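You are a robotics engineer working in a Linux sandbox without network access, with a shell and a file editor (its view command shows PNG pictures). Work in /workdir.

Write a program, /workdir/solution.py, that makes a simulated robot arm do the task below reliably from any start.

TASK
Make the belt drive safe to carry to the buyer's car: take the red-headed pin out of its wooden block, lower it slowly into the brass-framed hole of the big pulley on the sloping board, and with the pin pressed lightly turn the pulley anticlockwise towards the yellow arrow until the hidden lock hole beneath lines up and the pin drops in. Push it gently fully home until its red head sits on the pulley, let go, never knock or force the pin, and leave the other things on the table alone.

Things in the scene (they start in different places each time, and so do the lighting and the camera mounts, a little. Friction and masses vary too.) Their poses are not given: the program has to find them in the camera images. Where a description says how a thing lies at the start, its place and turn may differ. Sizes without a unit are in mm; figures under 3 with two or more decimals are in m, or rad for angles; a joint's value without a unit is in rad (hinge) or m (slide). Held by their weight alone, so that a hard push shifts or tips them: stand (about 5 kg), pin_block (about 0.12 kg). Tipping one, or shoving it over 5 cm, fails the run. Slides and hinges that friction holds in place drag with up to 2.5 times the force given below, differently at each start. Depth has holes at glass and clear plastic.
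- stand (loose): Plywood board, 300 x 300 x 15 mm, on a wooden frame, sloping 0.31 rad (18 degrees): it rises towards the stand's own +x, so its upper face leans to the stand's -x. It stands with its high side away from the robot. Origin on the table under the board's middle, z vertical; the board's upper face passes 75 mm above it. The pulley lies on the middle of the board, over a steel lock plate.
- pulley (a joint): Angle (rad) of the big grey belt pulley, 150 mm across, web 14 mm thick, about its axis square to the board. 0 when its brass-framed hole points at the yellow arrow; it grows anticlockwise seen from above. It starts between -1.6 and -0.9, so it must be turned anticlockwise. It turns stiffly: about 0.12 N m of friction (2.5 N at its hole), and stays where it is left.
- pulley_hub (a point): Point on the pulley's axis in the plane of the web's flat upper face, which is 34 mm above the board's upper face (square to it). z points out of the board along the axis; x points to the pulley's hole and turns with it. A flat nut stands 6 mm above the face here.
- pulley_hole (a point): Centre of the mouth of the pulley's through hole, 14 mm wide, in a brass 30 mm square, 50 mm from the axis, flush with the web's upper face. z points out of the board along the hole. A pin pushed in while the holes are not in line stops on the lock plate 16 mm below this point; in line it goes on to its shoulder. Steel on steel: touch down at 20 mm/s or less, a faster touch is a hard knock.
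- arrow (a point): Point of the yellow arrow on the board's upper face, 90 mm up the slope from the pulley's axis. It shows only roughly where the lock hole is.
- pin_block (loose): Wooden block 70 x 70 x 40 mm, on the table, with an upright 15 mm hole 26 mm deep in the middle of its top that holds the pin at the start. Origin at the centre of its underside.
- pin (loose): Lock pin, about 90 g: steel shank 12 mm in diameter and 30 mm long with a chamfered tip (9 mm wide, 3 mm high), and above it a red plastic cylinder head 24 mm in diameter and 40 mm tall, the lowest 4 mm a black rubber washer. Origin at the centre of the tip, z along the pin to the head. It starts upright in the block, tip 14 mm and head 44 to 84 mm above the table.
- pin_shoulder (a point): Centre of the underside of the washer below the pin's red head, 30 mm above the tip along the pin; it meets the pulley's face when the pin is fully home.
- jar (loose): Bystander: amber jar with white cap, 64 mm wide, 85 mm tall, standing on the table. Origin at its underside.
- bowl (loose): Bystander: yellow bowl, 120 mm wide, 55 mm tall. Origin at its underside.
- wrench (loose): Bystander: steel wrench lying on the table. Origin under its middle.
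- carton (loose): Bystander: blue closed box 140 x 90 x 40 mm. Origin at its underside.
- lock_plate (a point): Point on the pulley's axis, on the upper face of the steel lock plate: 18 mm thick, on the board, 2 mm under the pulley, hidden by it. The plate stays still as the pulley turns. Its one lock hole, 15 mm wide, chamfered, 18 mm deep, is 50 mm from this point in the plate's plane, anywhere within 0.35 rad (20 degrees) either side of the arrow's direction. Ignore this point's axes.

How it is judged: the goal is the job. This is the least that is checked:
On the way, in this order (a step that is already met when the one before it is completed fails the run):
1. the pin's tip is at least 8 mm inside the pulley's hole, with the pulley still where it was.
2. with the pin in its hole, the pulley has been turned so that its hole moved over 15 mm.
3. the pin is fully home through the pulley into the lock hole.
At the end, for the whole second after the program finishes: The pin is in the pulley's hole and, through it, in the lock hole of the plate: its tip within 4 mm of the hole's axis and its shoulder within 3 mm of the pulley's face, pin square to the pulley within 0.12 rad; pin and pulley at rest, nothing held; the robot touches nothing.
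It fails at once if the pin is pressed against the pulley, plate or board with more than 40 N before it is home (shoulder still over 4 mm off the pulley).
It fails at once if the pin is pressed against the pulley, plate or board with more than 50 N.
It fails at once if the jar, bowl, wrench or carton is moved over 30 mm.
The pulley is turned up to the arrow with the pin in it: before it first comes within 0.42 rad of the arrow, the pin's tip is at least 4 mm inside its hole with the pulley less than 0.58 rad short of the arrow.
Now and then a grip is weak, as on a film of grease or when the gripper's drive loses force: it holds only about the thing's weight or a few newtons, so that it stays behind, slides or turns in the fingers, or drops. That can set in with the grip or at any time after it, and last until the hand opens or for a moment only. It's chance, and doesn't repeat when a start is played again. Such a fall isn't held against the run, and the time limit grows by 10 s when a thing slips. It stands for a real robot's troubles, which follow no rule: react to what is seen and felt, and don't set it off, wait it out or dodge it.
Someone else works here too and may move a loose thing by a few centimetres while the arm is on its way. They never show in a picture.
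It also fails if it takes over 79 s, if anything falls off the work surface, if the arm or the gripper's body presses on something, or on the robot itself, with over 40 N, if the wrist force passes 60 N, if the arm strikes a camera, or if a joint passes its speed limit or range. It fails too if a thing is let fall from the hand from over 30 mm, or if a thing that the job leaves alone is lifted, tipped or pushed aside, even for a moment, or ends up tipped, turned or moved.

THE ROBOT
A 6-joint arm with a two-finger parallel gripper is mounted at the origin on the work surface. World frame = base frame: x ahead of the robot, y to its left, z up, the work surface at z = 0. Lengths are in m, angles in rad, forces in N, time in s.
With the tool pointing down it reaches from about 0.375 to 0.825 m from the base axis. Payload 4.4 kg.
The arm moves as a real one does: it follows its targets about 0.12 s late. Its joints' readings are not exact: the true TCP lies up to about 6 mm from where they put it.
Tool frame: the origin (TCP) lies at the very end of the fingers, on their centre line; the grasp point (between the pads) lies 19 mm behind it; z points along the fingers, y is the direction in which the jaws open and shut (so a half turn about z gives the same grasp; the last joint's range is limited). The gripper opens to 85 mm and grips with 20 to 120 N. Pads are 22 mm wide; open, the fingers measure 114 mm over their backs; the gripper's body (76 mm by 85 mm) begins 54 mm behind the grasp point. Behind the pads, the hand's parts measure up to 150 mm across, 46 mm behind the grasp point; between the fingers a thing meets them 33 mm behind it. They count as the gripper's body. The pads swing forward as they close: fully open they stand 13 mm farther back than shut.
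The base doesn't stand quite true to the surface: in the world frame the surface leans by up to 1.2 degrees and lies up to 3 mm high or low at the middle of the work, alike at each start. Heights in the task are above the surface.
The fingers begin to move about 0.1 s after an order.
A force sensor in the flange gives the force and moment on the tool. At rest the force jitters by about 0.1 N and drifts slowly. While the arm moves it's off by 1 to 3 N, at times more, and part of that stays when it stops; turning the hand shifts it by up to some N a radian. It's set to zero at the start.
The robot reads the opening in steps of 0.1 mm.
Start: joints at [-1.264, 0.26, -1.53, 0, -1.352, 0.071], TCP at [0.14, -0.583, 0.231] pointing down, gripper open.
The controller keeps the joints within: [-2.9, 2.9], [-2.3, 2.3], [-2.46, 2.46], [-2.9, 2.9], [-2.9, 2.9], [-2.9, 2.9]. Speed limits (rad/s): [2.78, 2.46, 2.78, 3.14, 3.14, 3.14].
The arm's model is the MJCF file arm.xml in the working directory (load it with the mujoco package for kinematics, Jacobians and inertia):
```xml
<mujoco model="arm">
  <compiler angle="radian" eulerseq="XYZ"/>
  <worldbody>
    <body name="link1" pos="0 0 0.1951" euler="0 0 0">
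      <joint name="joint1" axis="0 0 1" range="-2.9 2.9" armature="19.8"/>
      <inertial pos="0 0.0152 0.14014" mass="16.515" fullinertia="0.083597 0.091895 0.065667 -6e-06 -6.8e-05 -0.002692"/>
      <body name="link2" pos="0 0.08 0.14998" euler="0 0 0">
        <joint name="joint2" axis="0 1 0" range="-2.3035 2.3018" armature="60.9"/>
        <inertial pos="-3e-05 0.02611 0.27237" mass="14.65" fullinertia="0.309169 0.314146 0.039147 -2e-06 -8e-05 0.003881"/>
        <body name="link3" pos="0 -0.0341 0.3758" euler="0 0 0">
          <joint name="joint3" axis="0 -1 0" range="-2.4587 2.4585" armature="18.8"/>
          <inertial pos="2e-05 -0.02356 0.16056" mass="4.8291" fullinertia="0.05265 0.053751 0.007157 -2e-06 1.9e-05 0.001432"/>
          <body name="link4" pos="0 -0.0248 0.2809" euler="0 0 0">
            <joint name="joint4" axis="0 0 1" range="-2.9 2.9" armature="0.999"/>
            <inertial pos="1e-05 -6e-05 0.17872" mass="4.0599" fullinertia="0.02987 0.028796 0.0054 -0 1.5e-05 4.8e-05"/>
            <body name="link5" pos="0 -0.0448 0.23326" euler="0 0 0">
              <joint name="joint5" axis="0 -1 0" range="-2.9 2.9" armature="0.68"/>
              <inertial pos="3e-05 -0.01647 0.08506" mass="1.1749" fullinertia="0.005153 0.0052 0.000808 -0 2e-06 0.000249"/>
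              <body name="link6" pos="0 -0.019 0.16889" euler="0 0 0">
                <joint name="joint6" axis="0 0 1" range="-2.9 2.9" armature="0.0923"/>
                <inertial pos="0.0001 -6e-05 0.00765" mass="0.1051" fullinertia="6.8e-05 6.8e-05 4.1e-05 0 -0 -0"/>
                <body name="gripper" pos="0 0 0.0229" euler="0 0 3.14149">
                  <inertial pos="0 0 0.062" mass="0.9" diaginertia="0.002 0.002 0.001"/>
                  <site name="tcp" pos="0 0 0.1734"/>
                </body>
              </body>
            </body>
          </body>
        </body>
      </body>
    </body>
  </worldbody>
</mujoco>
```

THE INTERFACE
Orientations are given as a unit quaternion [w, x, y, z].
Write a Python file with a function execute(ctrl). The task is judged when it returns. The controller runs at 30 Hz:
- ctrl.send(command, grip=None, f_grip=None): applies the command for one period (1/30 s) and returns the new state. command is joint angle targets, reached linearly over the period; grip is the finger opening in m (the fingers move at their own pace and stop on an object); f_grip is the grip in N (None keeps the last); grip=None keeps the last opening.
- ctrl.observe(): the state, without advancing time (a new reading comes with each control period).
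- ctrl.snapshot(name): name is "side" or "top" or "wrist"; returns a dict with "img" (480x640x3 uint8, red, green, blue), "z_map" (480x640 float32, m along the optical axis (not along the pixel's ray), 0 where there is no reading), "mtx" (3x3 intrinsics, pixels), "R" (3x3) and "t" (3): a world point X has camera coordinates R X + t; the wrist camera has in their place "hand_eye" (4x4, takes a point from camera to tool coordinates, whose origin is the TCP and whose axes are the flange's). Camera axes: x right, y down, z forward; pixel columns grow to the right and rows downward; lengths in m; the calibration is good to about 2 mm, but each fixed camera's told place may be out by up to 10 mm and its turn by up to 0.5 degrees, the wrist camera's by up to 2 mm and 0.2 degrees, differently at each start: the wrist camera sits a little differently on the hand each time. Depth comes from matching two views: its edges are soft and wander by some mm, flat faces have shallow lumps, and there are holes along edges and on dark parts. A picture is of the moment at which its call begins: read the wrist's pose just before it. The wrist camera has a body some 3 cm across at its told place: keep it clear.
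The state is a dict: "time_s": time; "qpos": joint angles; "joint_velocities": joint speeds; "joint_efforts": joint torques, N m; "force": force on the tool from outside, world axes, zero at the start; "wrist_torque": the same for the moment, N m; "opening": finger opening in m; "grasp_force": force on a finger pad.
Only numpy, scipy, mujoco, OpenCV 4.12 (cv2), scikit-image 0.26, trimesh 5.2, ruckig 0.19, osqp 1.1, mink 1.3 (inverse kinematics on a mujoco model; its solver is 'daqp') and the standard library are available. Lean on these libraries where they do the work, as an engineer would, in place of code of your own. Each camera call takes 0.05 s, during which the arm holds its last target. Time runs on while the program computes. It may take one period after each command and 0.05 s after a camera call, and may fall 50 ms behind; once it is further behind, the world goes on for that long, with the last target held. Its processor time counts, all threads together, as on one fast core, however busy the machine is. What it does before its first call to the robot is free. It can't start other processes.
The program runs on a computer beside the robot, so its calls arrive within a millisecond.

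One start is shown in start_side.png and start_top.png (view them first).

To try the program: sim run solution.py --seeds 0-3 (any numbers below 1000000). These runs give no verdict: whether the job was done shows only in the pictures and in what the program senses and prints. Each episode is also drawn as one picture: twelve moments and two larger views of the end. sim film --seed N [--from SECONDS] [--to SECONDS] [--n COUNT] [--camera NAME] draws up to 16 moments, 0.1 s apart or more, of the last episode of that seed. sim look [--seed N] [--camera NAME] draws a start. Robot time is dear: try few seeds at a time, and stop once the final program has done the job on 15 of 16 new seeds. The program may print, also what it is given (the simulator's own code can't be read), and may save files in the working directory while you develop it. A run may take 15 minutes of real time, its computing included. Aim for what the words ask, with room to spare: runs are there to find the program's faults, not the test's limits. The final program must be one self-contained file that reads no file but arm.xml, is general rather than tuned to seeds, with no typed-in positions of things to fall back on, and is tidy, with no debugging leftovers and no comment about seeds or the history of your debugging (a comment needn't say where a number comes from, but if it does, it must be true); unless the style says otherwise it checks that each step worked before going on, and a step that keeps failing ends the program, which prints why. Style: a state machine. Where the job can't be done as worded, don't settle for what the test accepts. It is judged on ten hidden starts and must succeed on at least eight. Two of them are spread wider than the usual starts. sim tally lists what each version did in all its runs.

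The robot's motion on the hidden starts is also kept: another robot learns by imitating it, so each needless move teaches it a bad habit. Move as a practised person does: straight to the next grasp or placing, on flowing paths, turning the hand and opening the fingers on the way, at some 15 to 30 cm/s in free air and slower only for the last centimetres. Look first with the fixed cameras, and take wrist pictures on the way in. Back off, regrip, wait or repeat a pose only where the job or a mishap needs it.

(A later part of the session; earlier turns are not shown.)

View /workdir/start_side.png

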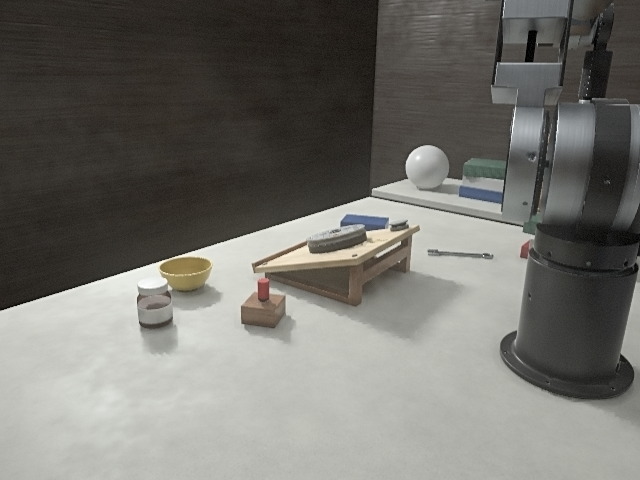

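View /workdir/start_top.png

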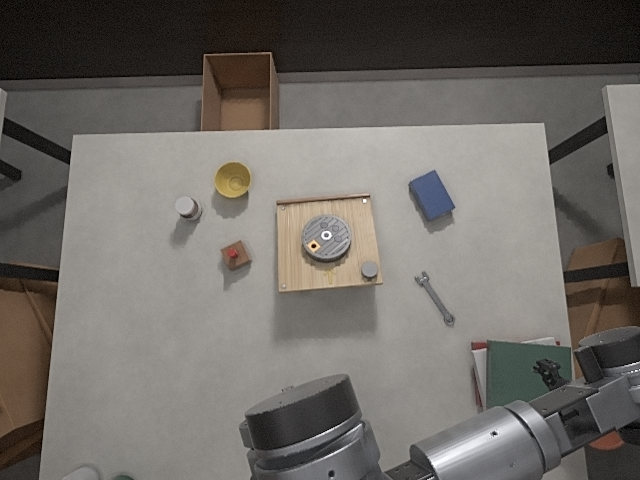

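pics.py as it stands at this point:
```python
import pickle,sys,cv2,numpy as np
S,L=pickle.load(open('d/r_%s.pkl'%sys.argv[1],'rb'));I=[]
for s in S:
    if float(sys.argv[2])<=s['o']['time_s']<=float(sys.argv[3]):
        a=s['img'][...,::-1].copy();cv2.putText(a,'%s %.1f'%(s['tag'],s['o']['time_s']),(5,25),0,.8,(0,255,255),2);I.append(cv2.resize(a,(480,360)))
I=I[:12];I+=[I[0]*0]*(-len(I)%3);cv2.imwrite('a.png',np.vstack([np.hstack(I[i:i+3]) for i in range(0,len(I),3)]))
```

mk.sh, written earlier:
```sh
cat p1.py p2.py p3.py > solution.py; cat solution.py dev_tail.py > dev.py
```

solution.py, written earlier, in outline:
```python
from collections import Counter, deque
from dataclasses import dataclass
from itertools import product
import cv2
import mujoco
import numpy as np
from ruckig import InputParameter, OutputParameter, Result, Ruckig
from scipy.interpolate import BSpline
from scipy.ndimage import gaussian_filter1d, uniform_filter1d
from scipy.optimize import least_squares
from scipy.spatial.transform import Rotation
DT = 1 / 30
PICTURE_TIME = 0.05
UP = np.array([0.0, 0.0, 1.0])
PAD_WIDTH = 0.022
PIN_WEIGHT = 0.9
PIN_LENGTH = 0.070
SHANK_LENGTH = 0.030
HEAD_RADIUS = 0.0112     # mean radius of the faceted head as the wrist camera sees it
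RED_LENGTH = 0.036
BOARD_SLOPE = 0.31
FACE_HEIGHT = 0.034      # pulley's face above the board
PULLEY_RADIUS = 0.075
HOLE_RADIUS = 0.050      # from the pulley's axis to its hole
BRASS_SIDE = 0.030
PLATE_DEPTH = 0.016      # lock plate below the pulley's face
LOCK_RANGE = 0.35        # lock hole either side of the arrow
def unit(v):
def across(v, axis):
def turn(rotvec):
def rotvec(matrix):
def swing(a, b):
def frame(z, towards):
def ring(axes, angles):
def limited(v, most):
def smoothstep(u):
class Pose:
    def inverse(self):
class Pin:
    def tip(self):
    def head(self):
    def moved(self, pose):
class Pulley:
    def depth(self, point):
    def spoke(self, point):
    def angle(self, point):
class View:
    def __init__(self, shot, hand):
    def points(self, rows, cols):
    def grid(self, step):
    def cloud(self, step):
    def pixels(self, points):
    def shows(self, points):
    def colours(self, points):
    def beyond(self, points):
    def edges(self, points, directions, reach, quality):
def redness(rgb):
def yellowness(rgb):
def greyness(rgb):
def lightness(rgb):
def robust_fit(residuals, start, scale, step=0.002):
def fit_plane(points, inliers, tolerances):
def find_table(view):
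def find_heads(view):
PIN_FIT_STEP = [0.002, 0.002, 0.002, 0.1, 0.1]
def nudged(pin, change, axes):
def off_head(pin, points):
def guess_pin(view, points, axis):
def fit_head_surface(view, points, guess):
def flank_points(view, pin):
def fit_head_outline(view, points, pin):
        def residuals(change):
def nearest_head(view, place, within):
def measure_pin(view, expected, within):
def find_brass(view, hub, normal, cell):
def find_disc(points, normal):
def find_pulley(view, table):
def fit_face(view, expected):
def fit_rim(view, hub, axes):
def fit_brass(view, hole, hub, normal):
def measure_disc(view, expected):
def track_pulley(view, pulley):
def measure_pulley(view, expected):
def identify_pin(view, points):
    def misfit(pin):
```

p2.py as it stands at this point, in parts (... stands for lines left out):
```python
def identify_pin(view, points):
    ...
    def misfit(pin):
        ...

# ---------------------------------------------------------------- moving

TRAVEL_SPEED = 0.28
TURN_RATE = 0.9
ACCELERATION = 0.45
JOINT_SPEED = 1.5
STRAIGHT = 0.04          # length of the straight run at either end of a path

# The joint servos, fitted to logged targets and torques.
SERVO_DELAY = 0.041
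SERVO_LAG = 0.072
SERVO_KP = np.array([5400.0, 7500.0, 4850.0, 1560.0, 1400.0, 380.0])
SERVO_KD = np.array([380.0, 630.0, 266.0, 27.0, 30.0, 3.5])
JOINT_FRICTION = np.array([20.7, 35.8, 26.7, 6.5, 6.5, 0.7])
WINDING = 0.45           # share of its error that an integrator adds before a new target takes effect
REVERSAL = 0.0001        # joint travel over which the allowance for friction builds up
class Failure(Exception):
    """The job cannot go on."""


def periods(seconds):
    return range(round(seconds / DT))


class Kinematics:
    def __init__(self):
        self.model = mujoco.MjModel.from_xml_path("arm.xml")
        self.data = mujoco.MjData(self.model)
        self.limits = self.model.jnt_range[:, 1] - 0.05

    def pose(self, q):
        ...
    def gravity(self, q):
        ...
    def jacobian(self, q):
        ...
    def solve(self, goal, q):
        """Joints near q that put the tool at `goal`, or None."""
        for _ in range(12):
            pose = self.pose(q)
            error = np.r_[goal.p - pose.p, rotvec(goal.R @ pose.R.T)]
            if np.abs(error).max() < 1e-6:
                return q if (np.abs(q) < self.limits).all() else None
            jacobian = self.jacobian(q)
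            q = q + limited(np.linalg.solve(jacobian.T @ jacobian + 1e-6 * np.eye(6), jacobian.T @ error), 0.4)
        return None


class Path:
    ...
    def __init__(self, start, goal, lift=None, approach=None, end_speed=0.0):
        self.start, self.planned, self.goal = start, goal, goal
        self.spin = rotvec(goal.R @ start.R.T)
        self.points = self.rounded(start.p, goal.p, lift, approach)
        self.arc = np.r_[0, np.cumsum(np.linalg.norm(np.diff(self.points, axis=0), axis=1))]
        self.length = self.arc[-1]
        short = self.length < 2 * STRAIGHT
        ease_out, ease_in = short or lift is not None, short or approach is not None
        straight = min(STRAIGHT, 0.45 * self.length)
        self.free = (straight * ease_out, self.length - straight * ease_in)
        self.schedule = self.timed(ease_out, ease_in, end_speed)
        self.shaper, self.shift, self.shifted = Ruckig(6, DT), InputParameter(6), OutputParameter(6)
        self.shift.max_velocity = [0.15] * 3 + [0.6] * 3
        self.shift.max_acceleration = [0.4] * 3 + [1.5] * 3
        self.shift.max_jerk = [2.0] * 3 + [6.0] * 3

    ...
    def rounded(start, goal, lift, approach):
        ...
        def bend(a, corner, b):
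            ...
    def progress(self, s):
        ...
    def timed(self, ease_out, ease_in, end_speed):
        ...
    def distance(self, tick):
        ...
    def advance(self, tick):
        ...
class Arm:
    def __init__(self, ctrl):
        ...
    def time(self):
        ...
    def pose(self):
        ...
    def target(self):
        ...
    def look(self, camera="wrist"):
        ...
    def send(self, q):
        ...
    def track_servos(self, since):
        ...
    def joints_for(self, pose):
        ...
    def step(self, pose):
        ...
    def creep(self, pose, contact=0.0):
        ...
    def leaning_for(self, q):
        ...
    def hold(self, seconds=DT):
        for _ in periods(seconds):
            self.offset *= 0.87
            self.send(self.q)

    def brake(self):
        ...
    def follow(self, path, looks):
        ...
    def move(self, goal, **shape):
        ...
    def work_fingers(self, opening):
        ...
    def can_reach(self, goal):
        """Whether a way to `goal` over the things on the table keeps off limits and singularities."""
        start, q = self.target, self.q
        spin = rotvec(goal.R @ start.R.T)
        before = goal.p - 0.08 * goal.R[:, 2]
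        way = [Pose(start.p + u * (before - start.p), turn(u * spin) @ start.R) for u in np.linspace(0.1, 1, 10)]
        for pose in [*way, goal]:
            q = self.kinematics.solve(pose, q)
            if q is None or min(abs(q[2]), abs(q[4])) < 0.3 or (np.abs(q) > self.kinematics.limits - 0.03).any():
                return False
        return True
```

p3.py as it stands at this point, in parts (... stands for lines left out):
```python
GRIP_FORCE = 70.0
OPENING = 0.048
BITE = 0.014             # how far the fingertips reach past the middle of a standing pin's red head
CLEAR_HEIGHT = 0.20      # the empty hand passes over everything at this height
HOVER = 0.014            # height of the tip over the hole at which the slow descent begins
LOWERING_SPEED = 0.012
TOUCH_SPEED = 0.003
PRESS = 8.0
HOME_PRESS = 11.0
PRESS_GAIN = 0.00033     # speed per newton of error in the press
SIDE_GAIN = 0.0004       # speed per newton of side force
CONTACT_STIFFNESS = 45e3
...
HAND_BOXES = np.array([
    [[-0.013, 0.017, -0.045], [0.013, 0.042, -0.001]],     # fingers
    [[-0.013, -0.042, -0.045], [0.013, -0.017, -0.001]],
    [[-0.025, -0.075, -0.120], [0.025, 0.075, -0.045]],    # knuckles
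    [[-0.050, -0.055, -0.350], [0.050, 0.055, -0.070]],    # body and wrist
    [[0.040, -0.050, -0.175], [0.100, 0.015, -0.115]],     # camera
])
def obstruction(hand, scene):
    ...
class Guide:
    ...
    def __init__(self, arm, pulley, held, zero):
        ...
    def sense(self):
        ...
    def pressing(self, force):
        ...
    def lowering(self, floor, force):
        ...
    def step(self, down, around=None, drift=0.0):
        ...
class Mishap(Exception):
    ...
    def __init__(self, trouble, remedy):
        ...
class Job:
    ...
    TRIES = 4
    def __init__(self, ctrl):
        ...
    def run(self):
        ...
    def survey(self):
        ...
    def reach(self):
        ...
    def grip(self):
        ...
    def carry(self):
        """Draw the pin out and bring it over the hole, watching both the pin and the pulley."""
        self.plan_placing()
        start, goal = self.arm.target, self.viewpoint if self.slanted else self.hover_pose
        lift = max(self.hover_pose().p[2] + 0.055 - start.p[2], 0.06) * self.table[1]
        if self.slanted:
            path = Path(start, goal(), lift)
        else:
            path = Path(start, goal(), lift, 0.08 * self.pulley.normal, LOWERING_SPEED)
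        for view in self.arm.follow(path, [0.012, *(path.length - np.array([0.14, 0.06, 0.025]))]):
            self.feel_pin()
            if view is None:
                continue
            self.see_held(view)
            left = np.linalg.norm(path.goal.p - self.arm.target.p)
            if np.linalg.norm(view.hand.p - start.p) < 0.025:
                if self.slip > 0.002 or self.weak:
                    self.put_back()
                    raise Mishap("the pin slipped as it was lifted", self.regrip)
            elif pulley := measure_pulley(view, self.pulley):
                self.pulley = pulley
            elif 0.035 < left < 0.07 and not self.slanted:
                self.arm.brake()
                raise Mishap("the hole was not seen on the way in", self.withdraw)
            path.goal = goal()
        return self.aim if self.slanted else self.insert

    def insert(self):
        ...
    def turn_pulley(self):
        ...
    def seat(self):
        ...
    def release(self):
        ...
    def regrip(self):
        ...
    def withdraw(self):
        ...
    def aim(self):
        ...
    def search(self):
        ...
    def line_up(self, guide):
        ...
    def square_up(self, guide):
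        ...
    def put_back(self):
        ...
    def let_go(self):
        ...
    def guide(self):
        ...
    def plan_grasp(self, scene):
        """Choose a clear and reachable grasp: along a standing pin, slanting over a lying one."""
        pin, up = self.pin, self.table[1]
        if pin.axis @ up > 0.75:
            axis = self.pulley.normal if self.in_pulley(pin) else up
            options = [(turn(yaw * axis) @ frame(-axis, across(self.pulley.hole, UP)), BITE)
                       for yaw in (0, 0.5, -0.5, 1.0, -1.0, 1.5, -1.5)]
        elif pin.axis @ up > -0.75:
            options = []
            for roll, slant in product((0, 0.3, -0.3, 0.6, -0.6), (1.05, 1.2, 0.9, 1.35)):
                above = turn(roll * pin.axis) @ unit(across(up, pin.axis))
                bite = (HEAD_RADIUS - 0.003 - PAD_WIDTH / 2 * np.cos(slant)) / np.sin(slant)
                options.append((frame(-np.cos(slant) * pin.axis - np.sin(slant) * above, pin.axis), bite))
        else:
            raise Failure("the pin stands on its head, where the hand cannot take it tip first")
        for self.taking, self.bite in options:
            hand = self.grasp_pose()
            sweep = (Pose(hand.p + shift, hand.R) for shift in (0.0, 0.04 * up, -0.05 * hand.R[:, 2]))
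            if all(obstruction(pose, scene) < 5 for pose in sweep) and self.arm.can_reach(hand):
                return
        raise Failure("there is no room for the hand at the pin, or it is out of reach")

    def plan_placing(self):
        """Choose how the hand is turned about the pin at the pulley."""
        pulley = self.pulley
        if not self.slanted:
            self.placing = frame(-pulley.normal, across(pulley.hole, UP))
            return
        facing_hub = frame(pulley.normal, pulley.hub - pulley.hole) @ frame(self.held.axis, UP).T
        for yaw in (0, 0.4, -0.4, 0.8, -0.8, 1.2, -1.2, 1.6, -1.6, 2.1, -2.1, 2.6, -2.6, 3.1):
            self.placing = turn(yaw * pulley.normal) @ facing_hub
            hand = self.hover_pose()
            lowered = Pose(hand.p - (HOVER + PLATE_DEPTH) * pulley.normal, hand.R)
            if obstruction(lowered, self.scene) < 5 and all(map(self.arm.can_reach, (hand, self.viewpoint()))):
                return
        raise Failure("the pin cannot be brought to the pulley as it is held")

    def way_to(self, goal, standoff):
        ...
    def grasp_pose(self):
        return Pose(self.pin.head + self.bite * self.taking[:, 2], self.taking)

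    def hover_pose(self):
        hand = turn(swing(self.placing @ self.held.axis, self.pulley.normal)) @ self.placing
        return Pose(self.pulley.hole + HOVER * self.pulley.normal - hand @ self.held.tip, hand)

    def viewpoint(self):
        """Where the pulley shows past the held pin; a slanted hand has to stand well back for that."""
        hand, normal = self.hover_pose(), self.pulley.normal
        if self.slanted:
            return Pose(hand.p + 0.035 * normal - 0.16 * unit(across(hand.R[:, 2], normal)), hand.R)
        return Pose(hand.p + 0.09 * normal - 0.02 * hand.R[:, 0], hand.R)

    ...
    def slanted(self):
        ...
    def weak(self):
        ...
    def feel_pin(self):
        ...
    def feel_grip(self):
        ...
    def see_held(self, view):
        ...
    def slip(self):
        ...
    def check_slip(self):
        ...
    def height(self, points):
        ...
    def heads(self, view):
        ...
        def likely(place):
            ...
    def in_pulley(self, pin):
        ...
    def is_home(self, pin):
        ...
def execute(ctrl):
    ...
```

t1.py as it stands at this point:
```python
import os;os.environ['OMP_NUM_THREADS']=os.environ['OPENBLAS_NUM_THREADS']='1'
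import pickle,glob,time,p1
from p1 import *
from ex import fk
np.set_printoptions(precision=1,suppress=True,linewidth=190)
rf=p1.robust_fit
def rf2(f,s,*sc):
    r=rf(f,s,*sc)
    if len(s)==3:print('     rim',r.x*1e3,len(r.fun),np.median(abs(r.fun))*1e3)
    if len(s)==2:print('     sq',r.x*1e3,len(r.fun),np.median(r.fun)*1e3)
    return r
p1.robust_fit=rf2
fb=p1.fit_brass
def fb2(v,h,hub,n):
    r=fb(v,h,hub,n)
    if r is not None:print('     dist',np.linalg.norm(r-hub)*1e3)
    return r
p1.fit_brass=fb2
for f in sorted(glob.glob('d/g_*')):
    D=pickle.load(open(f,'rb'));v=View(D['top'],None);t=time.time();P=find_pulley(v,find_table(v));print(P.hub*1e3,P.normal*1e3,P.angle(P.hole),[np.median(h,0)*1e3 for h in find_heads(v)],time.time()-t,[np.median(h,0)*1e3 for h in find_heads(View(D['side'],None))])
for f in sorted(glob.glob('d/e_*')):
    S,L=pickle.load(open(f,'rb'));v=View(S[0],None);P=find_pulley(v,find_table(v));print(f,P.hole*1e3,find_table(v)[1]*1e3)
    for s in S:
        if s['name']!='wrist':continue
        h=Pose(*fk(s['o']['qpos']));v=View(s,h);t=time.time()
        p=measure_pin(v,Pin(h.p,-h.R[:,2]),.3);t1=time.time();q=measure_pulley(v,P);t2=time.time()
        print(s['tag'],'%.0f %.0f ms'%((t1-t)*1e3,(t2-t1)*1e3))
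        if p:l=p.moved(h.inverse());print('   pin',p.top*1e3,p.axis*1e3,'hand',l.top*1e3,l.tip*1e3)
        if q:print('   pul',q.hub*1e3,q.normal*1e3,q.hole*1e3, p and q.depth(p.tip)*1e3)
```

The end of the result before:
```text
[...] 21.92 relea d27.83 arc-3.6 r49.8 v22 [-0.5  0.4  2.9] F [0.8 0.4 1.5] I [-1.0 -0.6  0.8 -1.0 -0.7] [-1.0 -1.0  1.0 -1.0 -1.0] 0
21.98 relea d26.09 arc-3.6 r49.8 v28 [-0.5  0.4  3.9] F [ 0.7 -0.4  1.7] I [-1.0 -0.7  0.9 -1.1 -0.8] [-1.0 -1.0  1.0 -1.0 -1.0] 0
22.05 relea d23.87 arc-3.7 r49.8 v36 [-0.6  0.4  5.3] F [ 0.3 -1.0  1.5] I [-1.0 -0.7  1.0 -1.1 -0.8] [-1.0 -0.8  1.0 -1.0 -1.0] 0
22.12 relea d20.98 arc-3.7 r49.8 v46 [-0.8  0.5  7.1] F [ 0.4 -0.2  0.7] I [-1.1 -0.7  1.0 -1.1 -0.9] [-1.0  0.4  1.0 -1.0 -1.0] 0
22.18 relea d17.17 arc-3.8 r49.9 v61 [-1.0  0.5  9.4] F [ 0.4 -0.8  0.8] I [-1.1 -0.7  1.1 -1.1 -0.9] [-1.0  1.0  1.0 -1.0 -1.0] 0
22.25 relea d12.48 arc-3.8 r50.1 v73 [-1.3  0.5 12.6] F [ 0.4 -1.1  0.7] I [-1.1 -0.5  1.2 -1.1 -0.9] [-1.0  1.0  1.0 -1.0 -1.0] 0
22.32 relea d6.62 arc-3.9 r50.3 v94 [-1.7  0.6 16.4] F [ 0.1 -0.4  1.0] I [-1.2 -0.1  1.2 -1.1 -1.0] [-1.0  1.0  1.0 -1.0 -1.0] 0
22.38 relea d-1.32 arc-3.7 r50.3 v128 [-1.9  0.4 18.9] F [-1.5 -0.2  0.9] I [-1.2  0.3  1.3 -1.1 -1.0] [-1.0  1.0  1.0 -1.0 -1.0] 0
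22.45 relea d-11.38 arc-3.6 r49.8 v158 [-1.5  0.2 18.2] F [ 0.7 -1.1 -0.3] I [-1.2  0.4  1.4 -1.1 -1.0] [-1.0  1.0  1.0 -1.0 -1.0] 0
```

```bash
cd /workdir; python3 - <<'E'
s=open('p2.py').read()
s=s.replace('''        for _ in periods(seconds):
            self.offset *= 0.87
''','''        """Stand still, without letting a wound-up integrator push a joint on."""
        for _ in periods(seconds):
            excess = self.integral - np.clip(self.integral, -0.8 * JOINT_FRICTION, 0.8 * JOINT_FRICTION)
            self.offset -= 0.3 * (self.offset + excess / SERVO_KP)
''').replace("for _ in range(12):","for _ in range(20):")
open('p2.py','w').write(s)
s=open('p3.py').read()
s=s.replace("lift, 0.08 * self.pulley.normal, LOWERING_SPEED)","lift, self.approach(), LOWERING_SPEED)")
s=s.replace("    def viewpoint(self):",'''    def approach(self):
        """The offset from which the pin comes down to the hole: shorter at the end of the arm's reach."""
        hand = self.hover_pose()
        for offset in np.outer([0.08, 0.06, 0.04, 0.025], self.pulley.normal):
            if self.arm.kinematics.solve(Pose(hand.p + 1.2 * offset, hand.R), self.arm.q) is not None:
                break
        return offset

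    def viewpoint(self):''')
open('p3.py','w').write(s)
E
sed -i '/import BSpline/d' p1.py; sh mk.sh; cat dev.py > devf.py; cat >> devf.py <<'E'
_mp=measure_pulley;_n=[1];_w=Job.withdraw
def measure_pulley(v,e):
    p=_mp(v,e)
    if p and _n[0]: p.hole=p.hole+.008*unit(p.hub-p.hole)
    return p
def withdraw(s):
    _n[0]=0;return _w(s)
Job.withdraw=withdraw
E
sim run devf.py --seeds 9 | python3 summ.py; sim run dev.py --seeds 10-13 | python3 summ.py
```

```text
seed 9: ran (27.68 s)  {'wrist_N': 19.95, 'joint_speed': 0.46}; upsets: ['stand was moved 22 mm at 8.6 s']
    0.0 s survey | 0.0 s reach | 4.7 s grip | 5.1 s carry | 9.1 s insert | 12.0 s the pin did not go down the pulley's hole | 12.0 s withdraw | 13.8 s aim | 15.5 s insert | 19.0 s turn_pulley | 21.8 s seat | 23.9 s release | Done: the pin is home, 30.2 mm deep, -0.24 rad from the arrow. | d/r_66933.pkl | 1 run
    lift-lat 1.6 maxdt 0.08; insert: side 3.5 press 22.3 v@mouth 14 v@plate 4 d 16.4; turn: press 7.5 max 9.5 side 2.5 drag 6.2; seat: press 9.4 lat 5.1 v 15
seed 10: ran (21.0 s)  {'wrist_N': 13.4, 'joint_speed': 0.32}
    0.0 s survey | 0.0 s reach | 4.9 s grip | 5.3 s carry | 9.1 s insert | 12.1 s turn_pulley | 15.6 s seat | 17.2 s release | Done: the pin is home, 29.9 mm deep, -0.24 rad from the arrow. | d/r_25830.pkl
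    lift-lat 1.7 maxdt 0.08; insert: side 1.6 press 6.1 v@mouth 12 v@plate 4 d 16.0; turn: press 7.6 max 14.8 side 2.1 drag 8.3; seat: press 14.4 lat 4.9 v 17
seed 11: ran (1.4 s)  {'wrist_N': 0.08, 'joint_speed': 0.0}
    0.0 s survey | Stopped in 'survey': there is no room for the hand at the pin, or it is out of reach. | d/r_53571.pkl
seed 12: ran (21.23 s)  {'wrist_N': 13.76, 'joint_speed': 0.24}
    0.0 s survey | 0.0 s reach | 4.8 s grip | 5.3 s carry | 8.6 s insert | 11.7 s turn_pulley | 15.7 s seat | 17.5 s release | Done: the pin is home, 30.1 mm deep, -0.18 rad from the arrow. | d/r_61979.pkl
    lift-lat 1.7 maxdt 0.08; insert: side 1.2 press 5.6 v@mouth 12 v@plate 4 d 16.1; turn: press 7.6 max 15.3 side 2.5 drag 7.6; seat: press 11.4 lat 4.7 v 18
seed 13: ran (25.1 s)  {'wrist_N': 16.48, 'joint_speed': 0.52}; upsets: ['stand was moved 32 mm at 4.1 s']
    0.0 s survey | 0.0 s reach | 5.0 s grip | 5.4 s carry | 9.0 s insert | 12.5 s turn_pulley | 19.5 s seat | 21.8 s release | Done: the pin is home, 30.3 mm deep, +0.32 rad from the arrow. | d/r_46291.pkl | 4 run
    lift-lat 1.5 maxdt 0.08; insert: side 1.7 press 5.7 v@mouth 14 v@plate 4 d 16.4; turn: press 7.9 max 14.9 side 2.4 drag 9.3; seat: press 10.3 lat 7.4 v 16
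```

```bash
cd /workdir; cat > sv.py <<'E'
import pickle,sys,glob
from solution import *
import solution
np.set_printoptions(precision=3,suppress=True,linewidth=200)
class C:
    def __init__(s,S):s.S=S
    def observe(s):return s.S[0]['o']
    def snapshot(s,n):return next(x for x in s.S if x['name']==n)
for f in sorted(glob.glob('d/r_%s.pkl'%sys.argv[1])):
    S,L=pickle.load(open(f,'rb'))
    if len(S)<2 or S[1]['name']!='side':continue
    j=Job(C(S))
    try:j.survey();r='ok'
    except Exception as e:r=str(e)
    print(f,r,j.pin.head,j.pulley.hub,j.pulley.normal,'%.2f'%j.pulley.angle(j.pulley.hole),'yaw %.2f'%(np.arctan2(*j.taking[1::-1,0])-np.arctan2(*j.pulley.hole[1::-1])),len(j.decoys))
    if r!='ok':
        print(j.decoys,[j.height(d) for d in j.decoys],j.height(j.pin.head))
        for yaw in(0,.5,-.5,1,-1):
            j.taking=turn(yaw*UP)@frame(-j.table[1],across(j.pulley.hole,UP));h=j.grasp_pose();print(yaw,obstruction(h,j.scene[j.height(j.scene)>.06]),j.arm.can_reach(h))
E
python3 sv.py '*'; python3 pics.py 53571 0 1
```

View /workdir/a.png

```text
d/r_25830.pkl ok [0.412 0.214 0.066] [ 0.578 -0.111  0.097] [ 0.304 -0.076  0.95 ] -1.14 yaw 0.00 1
d/r_45923.pkl ok [0.432 0.23  0.075] [ 0.646 -0.155  0.108] [ 0.309 -0.089  0.947] -1.14 yaw 0.00 2
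d/r_46291.pkl ok [0.559 0.184 0.08 ] [ 0.719 -0.033  0.115] [ 0.295 -0.061  0.954] -1.50 yaw -0.00 2
d/r_53571.pkl there is no room for the hand at the pin, or it is out of reach [0.339 0.275 0.063] [ 0.625 -0.185  0.101] [ 0.291 -0.102  0.951] -1.50 yaw -1.50 2
[array([ 0.219, -0.51 ,  0.019]), array([ 0.246, -0.503,  0.021])] [np.float64(0.025174272814843447), np.float64(0.02805759800632294)] 0.06091783312613188
0 0 False
0.5 0 False
-0.5 0 False
1 0 False
-1 0 False
d/r_61979.pkl ok [0.559 0.125 0.062] [ 0.511 -0.141  0.099] [ 0.3   -0.074  0.951] -1.26 yaw 0.00 2
d/r_65642.pkl ok [0.611 0.237 0.048] [ 0.597 -0.183  0.092] [ 0.303 -0.096  0.948] -1.06 yaw 0.00 2
d/r_66933.pkl ok [0.432 0.152 0.069] [ 0.699 -0.122  0.107] [ 0.297 -0.086  0.951] -0.86 yaw 0.00 1
d/r_72935.pkl ok [0.398 0.175 0.052] [ 0.641 -0.174  0.098] [ 0.297 -0.063  0.953] -1.34 yaw 0.00 1
d/r_74792.pkl ok [0.61  0.196 0.06 ] [ 0.542 -0.18   0.101] [ 0.3   -0.037  0.953] -0.82 yaw 0.00 1
d/r_79096.pkl ok [0.493 0.378 0.07 ] [ 0.551 -0.129  0.107] [ 0.3   -0.109  0.948] -0.94 yaw 0.00 2
d/r_79576.pkl ok [0.547 0.181 0.058] [ 0.639 -0.097  0.104] [ 0.3   -0.057  0.952] -1.58 yaw 0.00 1
d/r_86712.pkl ok [0.466 0.301 0.059] [ 0.676 -0.157  0.102] [0.296 0.042 0.954] -0.90 yaw 0.00 2
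d/r_91197.pkl ok [0.508 0.179 0.066] [ 0.588 -0.219  0.112] [0.296 0.006 0.955] -1.54 yaw 0.00 2
```

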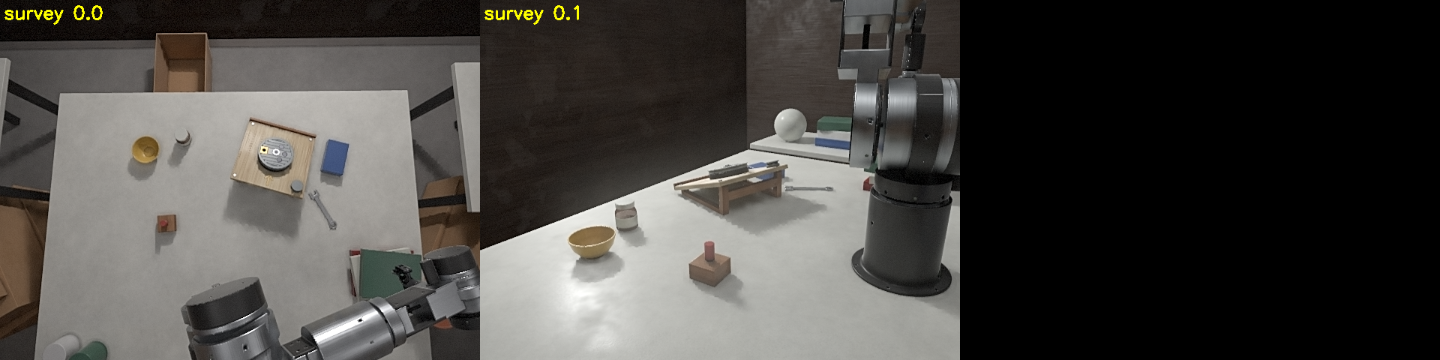

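```bash
cd /workdir; python3 - <<'E'
s=open('p2.py').read()
s=s.replace("STRAIGHT = 0.04 ","INNER_REACH = 0.38\nSTRAIGHT = 0.04 ")
s=s.replace("class Kinematics:",'''def skirted(points):
    """The same way, bowed outwards if it would pass too near the robot's base."""
    flat = across(points, UP)
    radii, chord = np.linalg.norm(flat, axis=1), flat[-1] - flat[0]
    lack = min(INNER_REACH, radii[0], radii[-1]) - radii
    if lack.max() < 0.005 or np.linalg.norm(chord) < 0.1:
        return points
    along = np.clip((flat - flat[0]) @ chord / (chord @ chord), 0, 1)
    bow = 4 * along * (1 - along)
    return points + np.outer(bow * np.max(lack / np.maximum(bow, 0.5)), unit(flat[radii.argmin()]))


class Kinematics:''')
s=s.replace("self.points = self.rounded(start.p, goal.p, lift, approach)","self.points = skirted(self.rounded(start.p, goal.p, lift, approach))")
s=s.replace('''        way = [Pose(start.p + u * (before - start.p), turn(u * spin) @ start.R) for u in np.linspace(0.1, 1, 10)]
''','''        way = [Pose(point, turn(u * spin) @ start.R)
               for point, u in zip(skirted(np.linspace(start.p, before, 11)), np.linspace(0, 1, 11))]
''').replace("[*way, goal]","[*way[1:], goal]")
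open('p2.py','w').write(s)
s=open('p3.py').read()
s=s.replace('''            options = [(turn(yaw * axis) @ frame(-axis, across(self.pulley.hole, UP)), BITE)
                       for yaw in (0, 0.5, -0.5, 1.0, -1.0, 1.5, -1.5)]
''','''            hand = frame(-axis, across(self.pulley.hole, UP)) @ self.lean()
            options = [(turn(yaw * axis) @ hand, BITE) for yaw in (0, 0.5, -0.5, 1.0, -1.0, 1.5, -1.5)]
''')
s=s.replace("    def plan_placing(self):",'''    def lean(self):
        """The hand's tilt on a standing pin: none, unless the pulley is too far off to reach squarely."""
        hole, normal = self.pulley.hole, self.pulley.normal
        outward = unit(across(hole, UP))
        for angle in (0.0, 0.08, 0.16):
            lean = turn([0, angle, 0])
            stretched = Pose(hole + 0.03 * outward + 0.12 * normal, frame(-normal, outward) @ lean)
            if self.arm.can_reach(stretched):
                break
        return lean

    def plan_placing(self):''').replace("0.03 * outward + 0.12 * normal","0.02 * outward + 0.03 * normal")
open('p3.py','w').write(s)
E
sh mk.sh; sed -i "s/,len(j.decoys))/,'lean %.2f'%rotvec(j.lean())[1])/" sv.py; python3 sv.py '*'
cat dev.py > devf.py; echo "Job.lean=lambda s:turn([0,.16,0])" >> devf.py; sim run devf.py --seeds 13 | python3 summ.py; python3 pics.py 46291 4 30;  sim run dev.py --seeds 11 | python3 summ.py
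```

View /workdir/a.png

```text
d/r_25830.pkl ok [0.412 0.214 0.066] [ 0.578 -0.111  0.097] [ 0.304 -0.076  0.95 ] -1.14 yaw 0.00 lean 0.00
d/r_45923.pkl ok [0.432 0.23  0.075] [ 0.646 -0.155  0.108] [ 0.309 -0.089  0.947] -1.14 yaw 0.00 lean 0.00
d/r_46291.pkl ok [0.559 0.184 0.08 ] [ 0.719 -0.033  0.115] [ 0.295 -0.061  0.954] -1.50 yaw -0.00 lean 0.16
d/r_53571.pkl ok [0.339 0.275 0.063] [ 0.625 -0.185  0.101] [ 0.291 -0.102  0.951] -1.50 yaw 0.00 lean 0.00
d/r_61979.pkl ok [0.559 0.125 0.062] [ 0.511 -0.141  0.099] [ 0.3   -0.074  0.951] -1.26 yaw 0.00 lean 0.00
d/r_65642.pkl ok [0.611 0.237 0.048] [ 0.597 -0.183  0.092] [ 0.303 -0.096  0.948] -1.06 yaw 0.00 lean 0.00
d/r_66933.pkl ok [0.432 0.152 0.069] [ 0.699 -0.122  0.107] [ 0.297 -0.086  0.951] -0.86 yaw 0.00 lean 0.00
d/r_72935.pkl ok [0.398 0.175 0.052] [ 0.641 -0.174  0.098] [ 0.297 -0.063  0.953] -1.34 yaw 0.00 lean 0.00
d/r_74792.pkl ok [0.61  0.196 0.06 ] [ 0.542 -0.18   0.101] [ 0.3   -0.037  0.953] -0.82 yaw 0.00 lean 0.00
d/r_79096.pkl ok [0.493 0.378 0.07 ] [ 0.551 -0.129  0.107] [ 0.3   -0.109  0.948] -0.94 yaw 0.00 lean 0.00
d/r_79576.pkl ok [0.547 0.181 0.058] [ 0.639 -0.097  0.104] [ 0.3   -0.057  0.952] -1.58 yaw 0.00 lean 0.00
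d/r_86712.pkl ok [0.466 0.301 0.059] [ 0.676 -0.157  0.102] [0.296 0.042 0.954] -0.90 yaw 0.00 lean 0.00
d/r_91197.pkl ok [0.508 0.179 0.066] [ 0.588 -0.219  0.112] [0.296 0.006 0.955] -1.54 yaw 0.00 lean 0.00
seed 13: ran (24.79 s, 0.06 s of it while the program computed)  {'wrist_N': 17.8, 'joint_speed': 0.46}; upsets: ['stand was moved 32 mm at 4.1 s']
    0.0 s survey | 0.0 s reach | 5.0 s grip | 5.4 s carry | 8.9 s insert | 12.4 s turn_pulley | 19.4 s seat | 21.4 s release | Done: the pin is home, 30.2 mm deep, +0.31 rad from the arrow. | d/r_46291.pkl | 1 run
    lift-lat 1.8 maxdt 0.08; insert: side 1.4 press 5.9 v@mouth 13 v@plate 5 d 16.4; turn: press 7.9 max 16.1 side 2.6 drag 9.6; seat: press 10.4 lat 7.0 v 15
seed 11: ran (25.2 s)  {'wrist_N': 15.92, 'joint_speed': 0.35}
    0.0 s survey | 0.0 s reach | 5.2 s grip | 5.6 s carry | 10.1 s insert | 13.2 s turn_pulley | 19.9 s seat | 21.4 s release | Done: the pin is home, 29.8 mm deep, +0.30 rad from the arrow. | d/r_53571.pkl | 1 run
    lift-lat 1.8 maxdt 0.08; insert: side 1.4 press 5.9 v@mouth 13 v@plate 1 d 15.5; turn: press 7.7 max 16.7 side 2.1 drag 6.8; seat: press 9.3 lat 6.3 v 19
```

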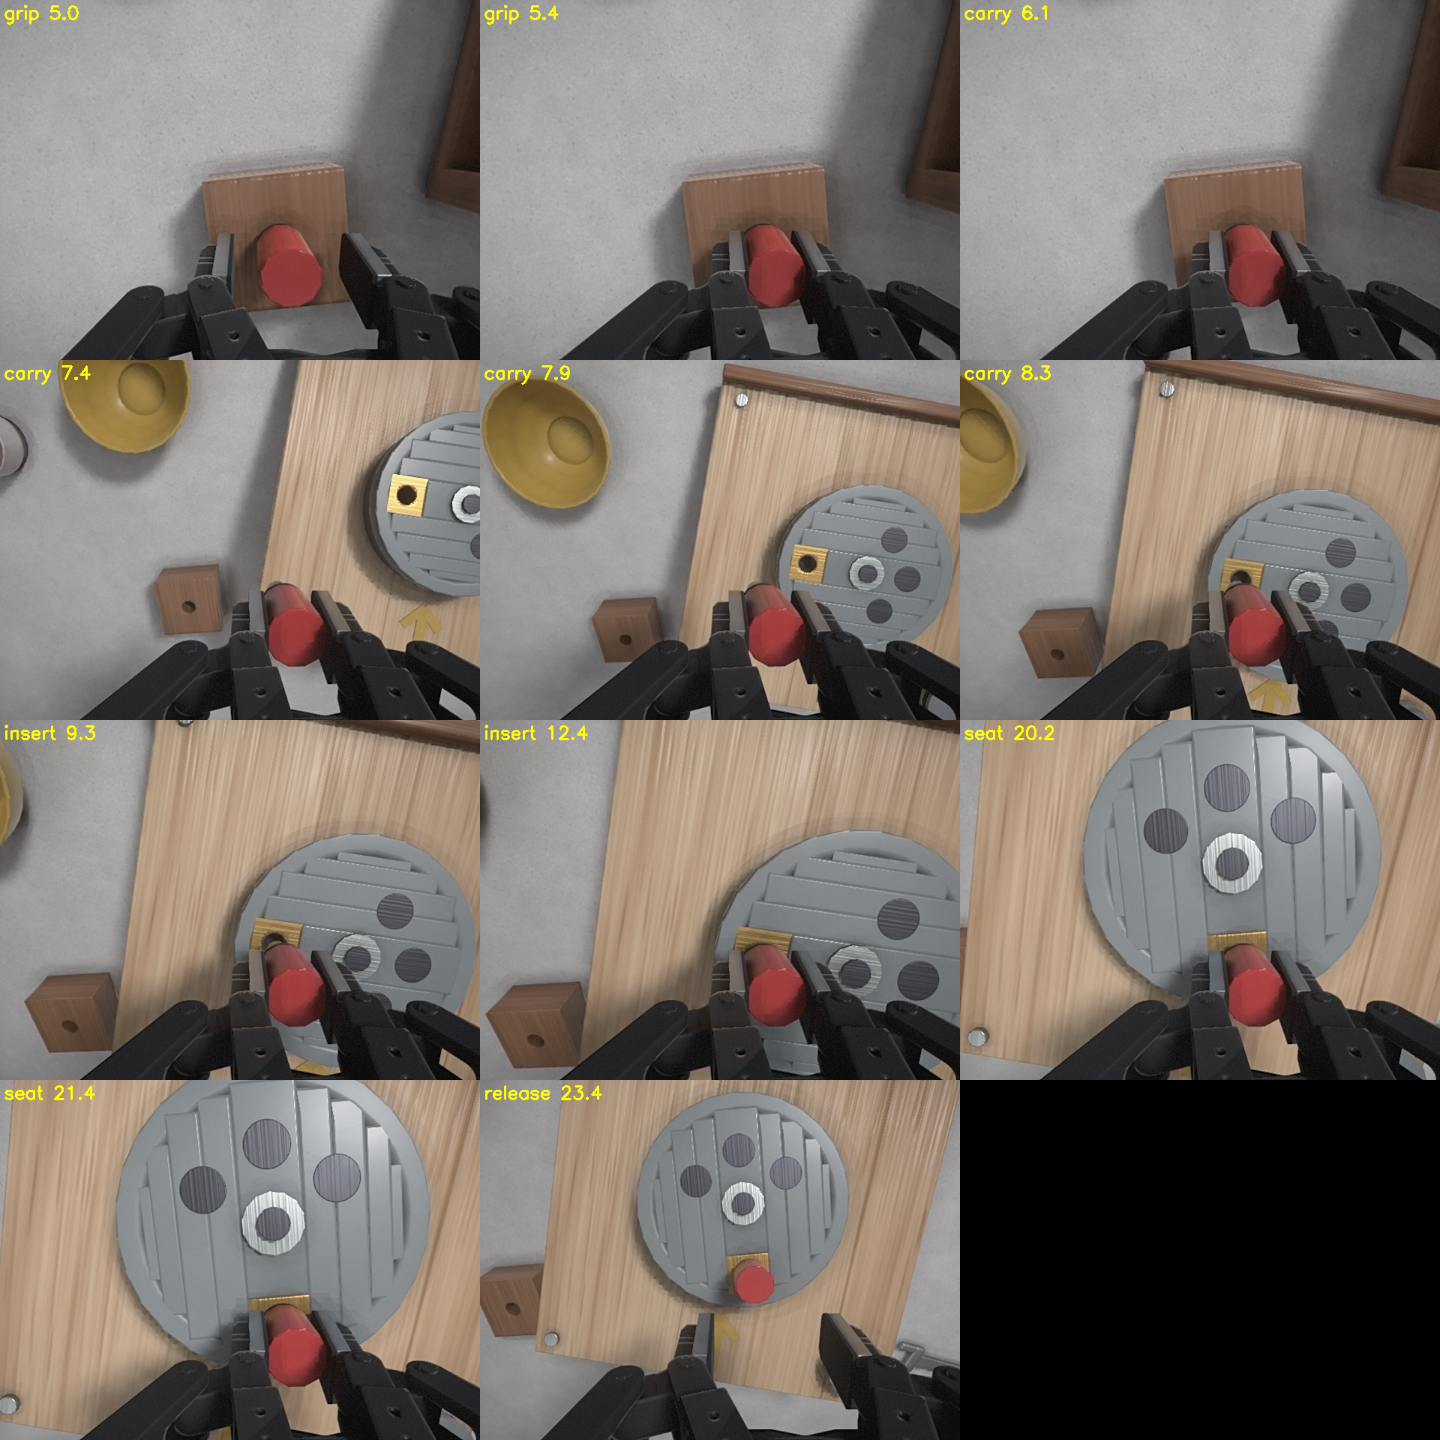

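```bash
cd /workdir; cat > st.py <<'E'
import os;os.environ['OPENBLAS_NUM_THREADS']='1'
import pickle,glob
from solution import *
K=Kinematics()
class C:
    def __init__(s,S):s.S=S
    def observe(s):return s.S[0]['o']
    def snapshot(s,n):return next(x for x in s.S if x['name']==n)
D=[pickle.load(open(f,'rb')) for f in sorted(glob.glob('d/r_*')) if '79096' not in f and '86712' not in f and '86915' not in f];ref={}
for g in([1,1,1],[.55]*3,[1.4]*3,[1.1,1,.85],[.9,1,1.12],[1.06,.96,1.03]):
    c=Counter();ep=eh=0
    for i,(S,L) in enumerate(D):
        S=[dict(s,img=np.clip(s['img']*np.array(g),0,255).astype('u1')) for s in S];j=Job(C(S))
        try:j.survey()
        except Exception as e:c[str(e)]+=1;continue
        T=[l['o']['time_s'] for l in L]
        for k,s in enumerate(S[2:]):
            if s['tag'] not in('reach','grip','carry'):continue
            h=K.pose(s['o']['qpos']);v=View(s,h);p=measure_pin(v,Pin(h.p,-h.R[:,2]),.3);c['n']+=1
            if p is None:c['pin '+s['tag']+' %.1f'%np.linalg.norm(h.p-j.pin.head)]+=1
            elif s['tag']=='carry':ep=max(ep,np.linalg.norm(p.tip-ref.setdefault((i,k,0),p.tip)))
            if s['tag']=='carry' and np.linalg.norm(h.p-j.pulley.hole)<.135:
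                q=measure_pulley(v,j.pulley);c['m']+=1
                if q is None:c['hole']+=1
                else:eh=max(eh,np.linalg.norm(q.hole-ref.setdefault((i,k,1),q.hole)))
    print(g,dict(c),'%.1f %.1f'%(ep*1e3,eh*1e3))
E
python3 st.py; python3 -m pyflakes solution.py 2>&1|head; awk 'length>115' solution.py; wc -l solution.py; sed -n '/^class Arm/,/^class Guide/p' solution.py
```

```text
[1, 1, 1] {'n': 105, 'm': 22} 0.0 0.0
[0.55, 0.55, 0.55] {'n': 105, 'm': 22} 0.6 0.1
[1.4, 1.4, 1.4] {'n': 105, 'm': 22} 0.4 0.1
[1.1, 1, 0.85] {'n': 105, 'm': 22} 0.4 15.9
[0.9, 1, 1.12] {'n': 105, 'm': 22} 0.4 0.2
[1.06, 0.96, 1.03] {'n': 105, 'm': 22} 0.5 0.1
1318 solution.py
class Arm:
    def __init__(self, ctrl):
        self.ctrl = ctrl
        self.kinematics = Kinematics()
        self.state = ctrl.observe()
        self.q = np.array(self.state["qpos"])
        self.stride = np.zeros(6)
        self.opening = None
        self.forces = deque(maxlen=8)
        self.sent = deque([(self.time, self.q)], maxlen=8)
        self.reference = self.q.copy()   # the target as the servos have it by now
        self.integral = np.zeros(6)      # torque held by the servos' integrators
        self.leaning = np.zeros(6)       # share of each joint's friction to be overcome
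        self.offset = np.zeros(6)        # what is added to the targets to that end

    @property
    def time(self):
        return self.state["time_s"]

    @property
    def pose(self):
        return self.kinematics.pose(self.state["qpos"])

    @property
    def target(self):
        return self.kinematics.pose(self.q)

    def look(self, camera="wrist"):
        hand = self.kinematics.pose(self.ctrl.observe()["qpos"])
        return View(self.ctrl.snapshot(camera), hand)

    def send(self, q):
        self.leaning = self.leaning_for(q)
        self.stride, self.q = q - self.q, q
        before = self.time
        self.state = self.ctrl.send(q + self.offset, self.opening, GRIP_FORCE)
        self.sent.extend([(self.time - DT + 1e-6, self.sent[-1][1]), (self.time, q + self.offset)])
        self.forces.append(self.state["force"])
        self.track_servos(before)

    def track_servos(self, since):
        """Follow the servos' lagging target, and infer their integrators from the joint torques."""
        times, targets = zip(*self.sent)
        step = (self.time - since) / 16
        moments = since + step * (np.arange(16) + 0.5) - SERVO_DELAY
        for target in np.column_stack([np.interp(moments, times, x) for x in np.transpose(targets)]):
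            change = (target - self.reference) * (1 - np.exp(-step / SERVO_LAG))
            self.reference += change
        q = self.state["qpos"]
        integral = (self.state["joint_efforts"] - self.kinematics.gravity(q) - SERVO_KP * (self.reference - q)
                    - SERVO_KD * (change / step - self.state["joint_velocities"]))
        self.integral += 0.6 * (integral - self.integral)

    def joints_for(self, pose):
        q = self.kinematics.solve(pose, self.q)
        if q is None:
            self.brake()
            raise Failure("the way leads out of the arm's reach")
        return q

    def step(self, pose):
        """One period of free motion, or more if a joint would be too fast."""
        start, end = self.q, self.joints_for(pose)
        count = int(np.abs(end - start).max() / (JOINT_SPEED * DT)) + 1
        for period in range(count):
            self.offset *= 0.87
            self.send(start + (end - start) * (period + 1) / count)

    def creep(self, pose, contact=0.0):
        """One period of fine motion, under a contact force of the given size.

        Friction lets a joint ignore several millimetres of reversed target, so each target
        leads by as much as it takes to overcome the friction in the way the joint has to go.
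        The servo's own integrator does part of that, but stops under contact.
        """
        q = self.joints_for(pose)
        winding = np.interp(contact, [4.5, 7.0], [WINDING, 0.0]) * (self.reference - self.state["qpos"])
        self.offset = (self.leaning_for(q) * JOINT_FRICTION - self.integral) / SERVO_KP - winding
        self.send(q)

    def leaning_for(self, q):
        return np.clip(self.leaning + np.clip((q - self.q) / REVERSAL, -1, 1), -1, 1)

    def hold(self, seconds=DT):
        """Stand still, without letting a wound-up integrator push a joint on."""
        for _ in periods(seconds):
            excess = self.integral - np.clip(self.integral, -0.8 * JOINT_FRICTION, 0.8 * JOINT_FRICTION)
            self.offset -= 0.3 * (self.offset + excess / SERVO_KP)
            self.send(self.q)

    def brake(self):
        stride = self.stride
        count = int(np.abs(stride).max() / (2.0 * DT ** 2)) + 2
        for share in np.linspace(1, 0, count + 1)[1:]:
            self.offset *= 0.87
            self.send(np.clip(self.q + share * stride, -self.kinematics.limits, self.kinematics.limits))

    def follow(self, path, looks):
        """Follow a path, yielding every period: a wrist picture at the distances `looks`, else None."""
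        looks = sorted(s for s in looks if s > 0)
        tick, owed, arrived = 0.0, 0.0, False
        while not arrived:
            due = bool(looks) and path.distance(tick + 1) >= looks[0]
            lead = PICTURE_TIME / DT / 2 if due else 0.0   # the steps around a picture make up its pause
            span, owed = 1 + owed + lead, lead
            tick += span
            pose, arrived = path.advance(tick)
            if path.free[0] < path.distance(tick) < path.free[1]:
                self.step(pose)
            else:
                self.creep(pose)
            self.stride /= span
            if due:
                looks = [s for s in looks if s > path.distance(tick) + 0.005]
            yield self.look() if due else None

    def move(self, goal, **shape):
        for _ in self.follow(Path(self.target, goal, **shape), []):
            pass

    def work_fingers(self, opening):
        """Order an opening and wait until the fingers have come to rest."""
        self.opening = opening
        readings = []
        while len(readings) < 7 or (np.ptp(readings[-3:]) > 0.0003 and len(readings) < 45):
            self.hold()
            readings.append(self.state["opening"])

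    def can_reach(self, goal):
        """Whether a way to `goal` over the things on the table keeps off limits and singularities."""
        start, q = self.target, self.q
        spin = rotvec(goal.R @ start.R.T)
        before = goal.p - 0.08 * goal.R[:, 2]
        way = [Pose(point, turn(u * spin) @ start.R)
               for point, u in zip(skirted(np.linspace(start.p, before, 11)), np.linspace(0, 1, 11))]
        for pose in [*way[1:], goal]:
            q = self.kinematics.solve(pose, q)
            if q is None or min(abs(q[2]), abs(q[4])) < 0.3 or (np.abs(q) > self.kinematics.limits - 0.03).any():
                return False
        return True


# ---------------------------------------------------------------- the job

GRIP_FORCE = 70.0
OPENING = 0.048
BITE = 0.014             # how far the fingertips reach past the middle of a standing pin's red head
CLEAR_HEIGHT = 0.20      # the empty hand passes over everything at this height
HOVER = 0.014            # height of the tip over the hole at which the slow descent begins
LOWERING_SPEED = 0.012
TOUCH_SPEED = 0.003
PRESS = 8.0
HOME_PRESS = 11.0
PRESS_GAIN = 0.00033     # speed per newton of error in the press
SIDE_GAIN = 0.0004       # speed per newton of side force
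CONTACT_STIFFNESS = 45e3

# Lowest and highest corners, in tool coordinates, of boxes round the hand's parts at OPENING.
HAND_BOXES = np.array([
    [[-0.013, 0.017, -0.045], [0.013, 0.042, -0.001]],     # fingers
    [[-0.013, -0.042, -0.045], [0.013, -0.017, -0.001]],
    [[-0.025, -0.075, -0.120], [0.025, 0.075, -0.045]],    # knuckles
    [[-0.050, -0.055, -0.350], [0.050, 0.055, -0.070]],    # body and wrist
    [[0.040, -0.050, -0.175], [0.100, 0.015, -0.115]],     # camera
])


def obstruction(hand, scene):
    """How many points of the scene lie within the hand."""
    local = ((scene - hand.p) @ hand.R)[:, None]
    return ((local > HAND_BOXES[:, 0]) & (local < HAND_BOXES[:, 1])).all(axis=2).any(axis=1).sum()


class Guide:
```

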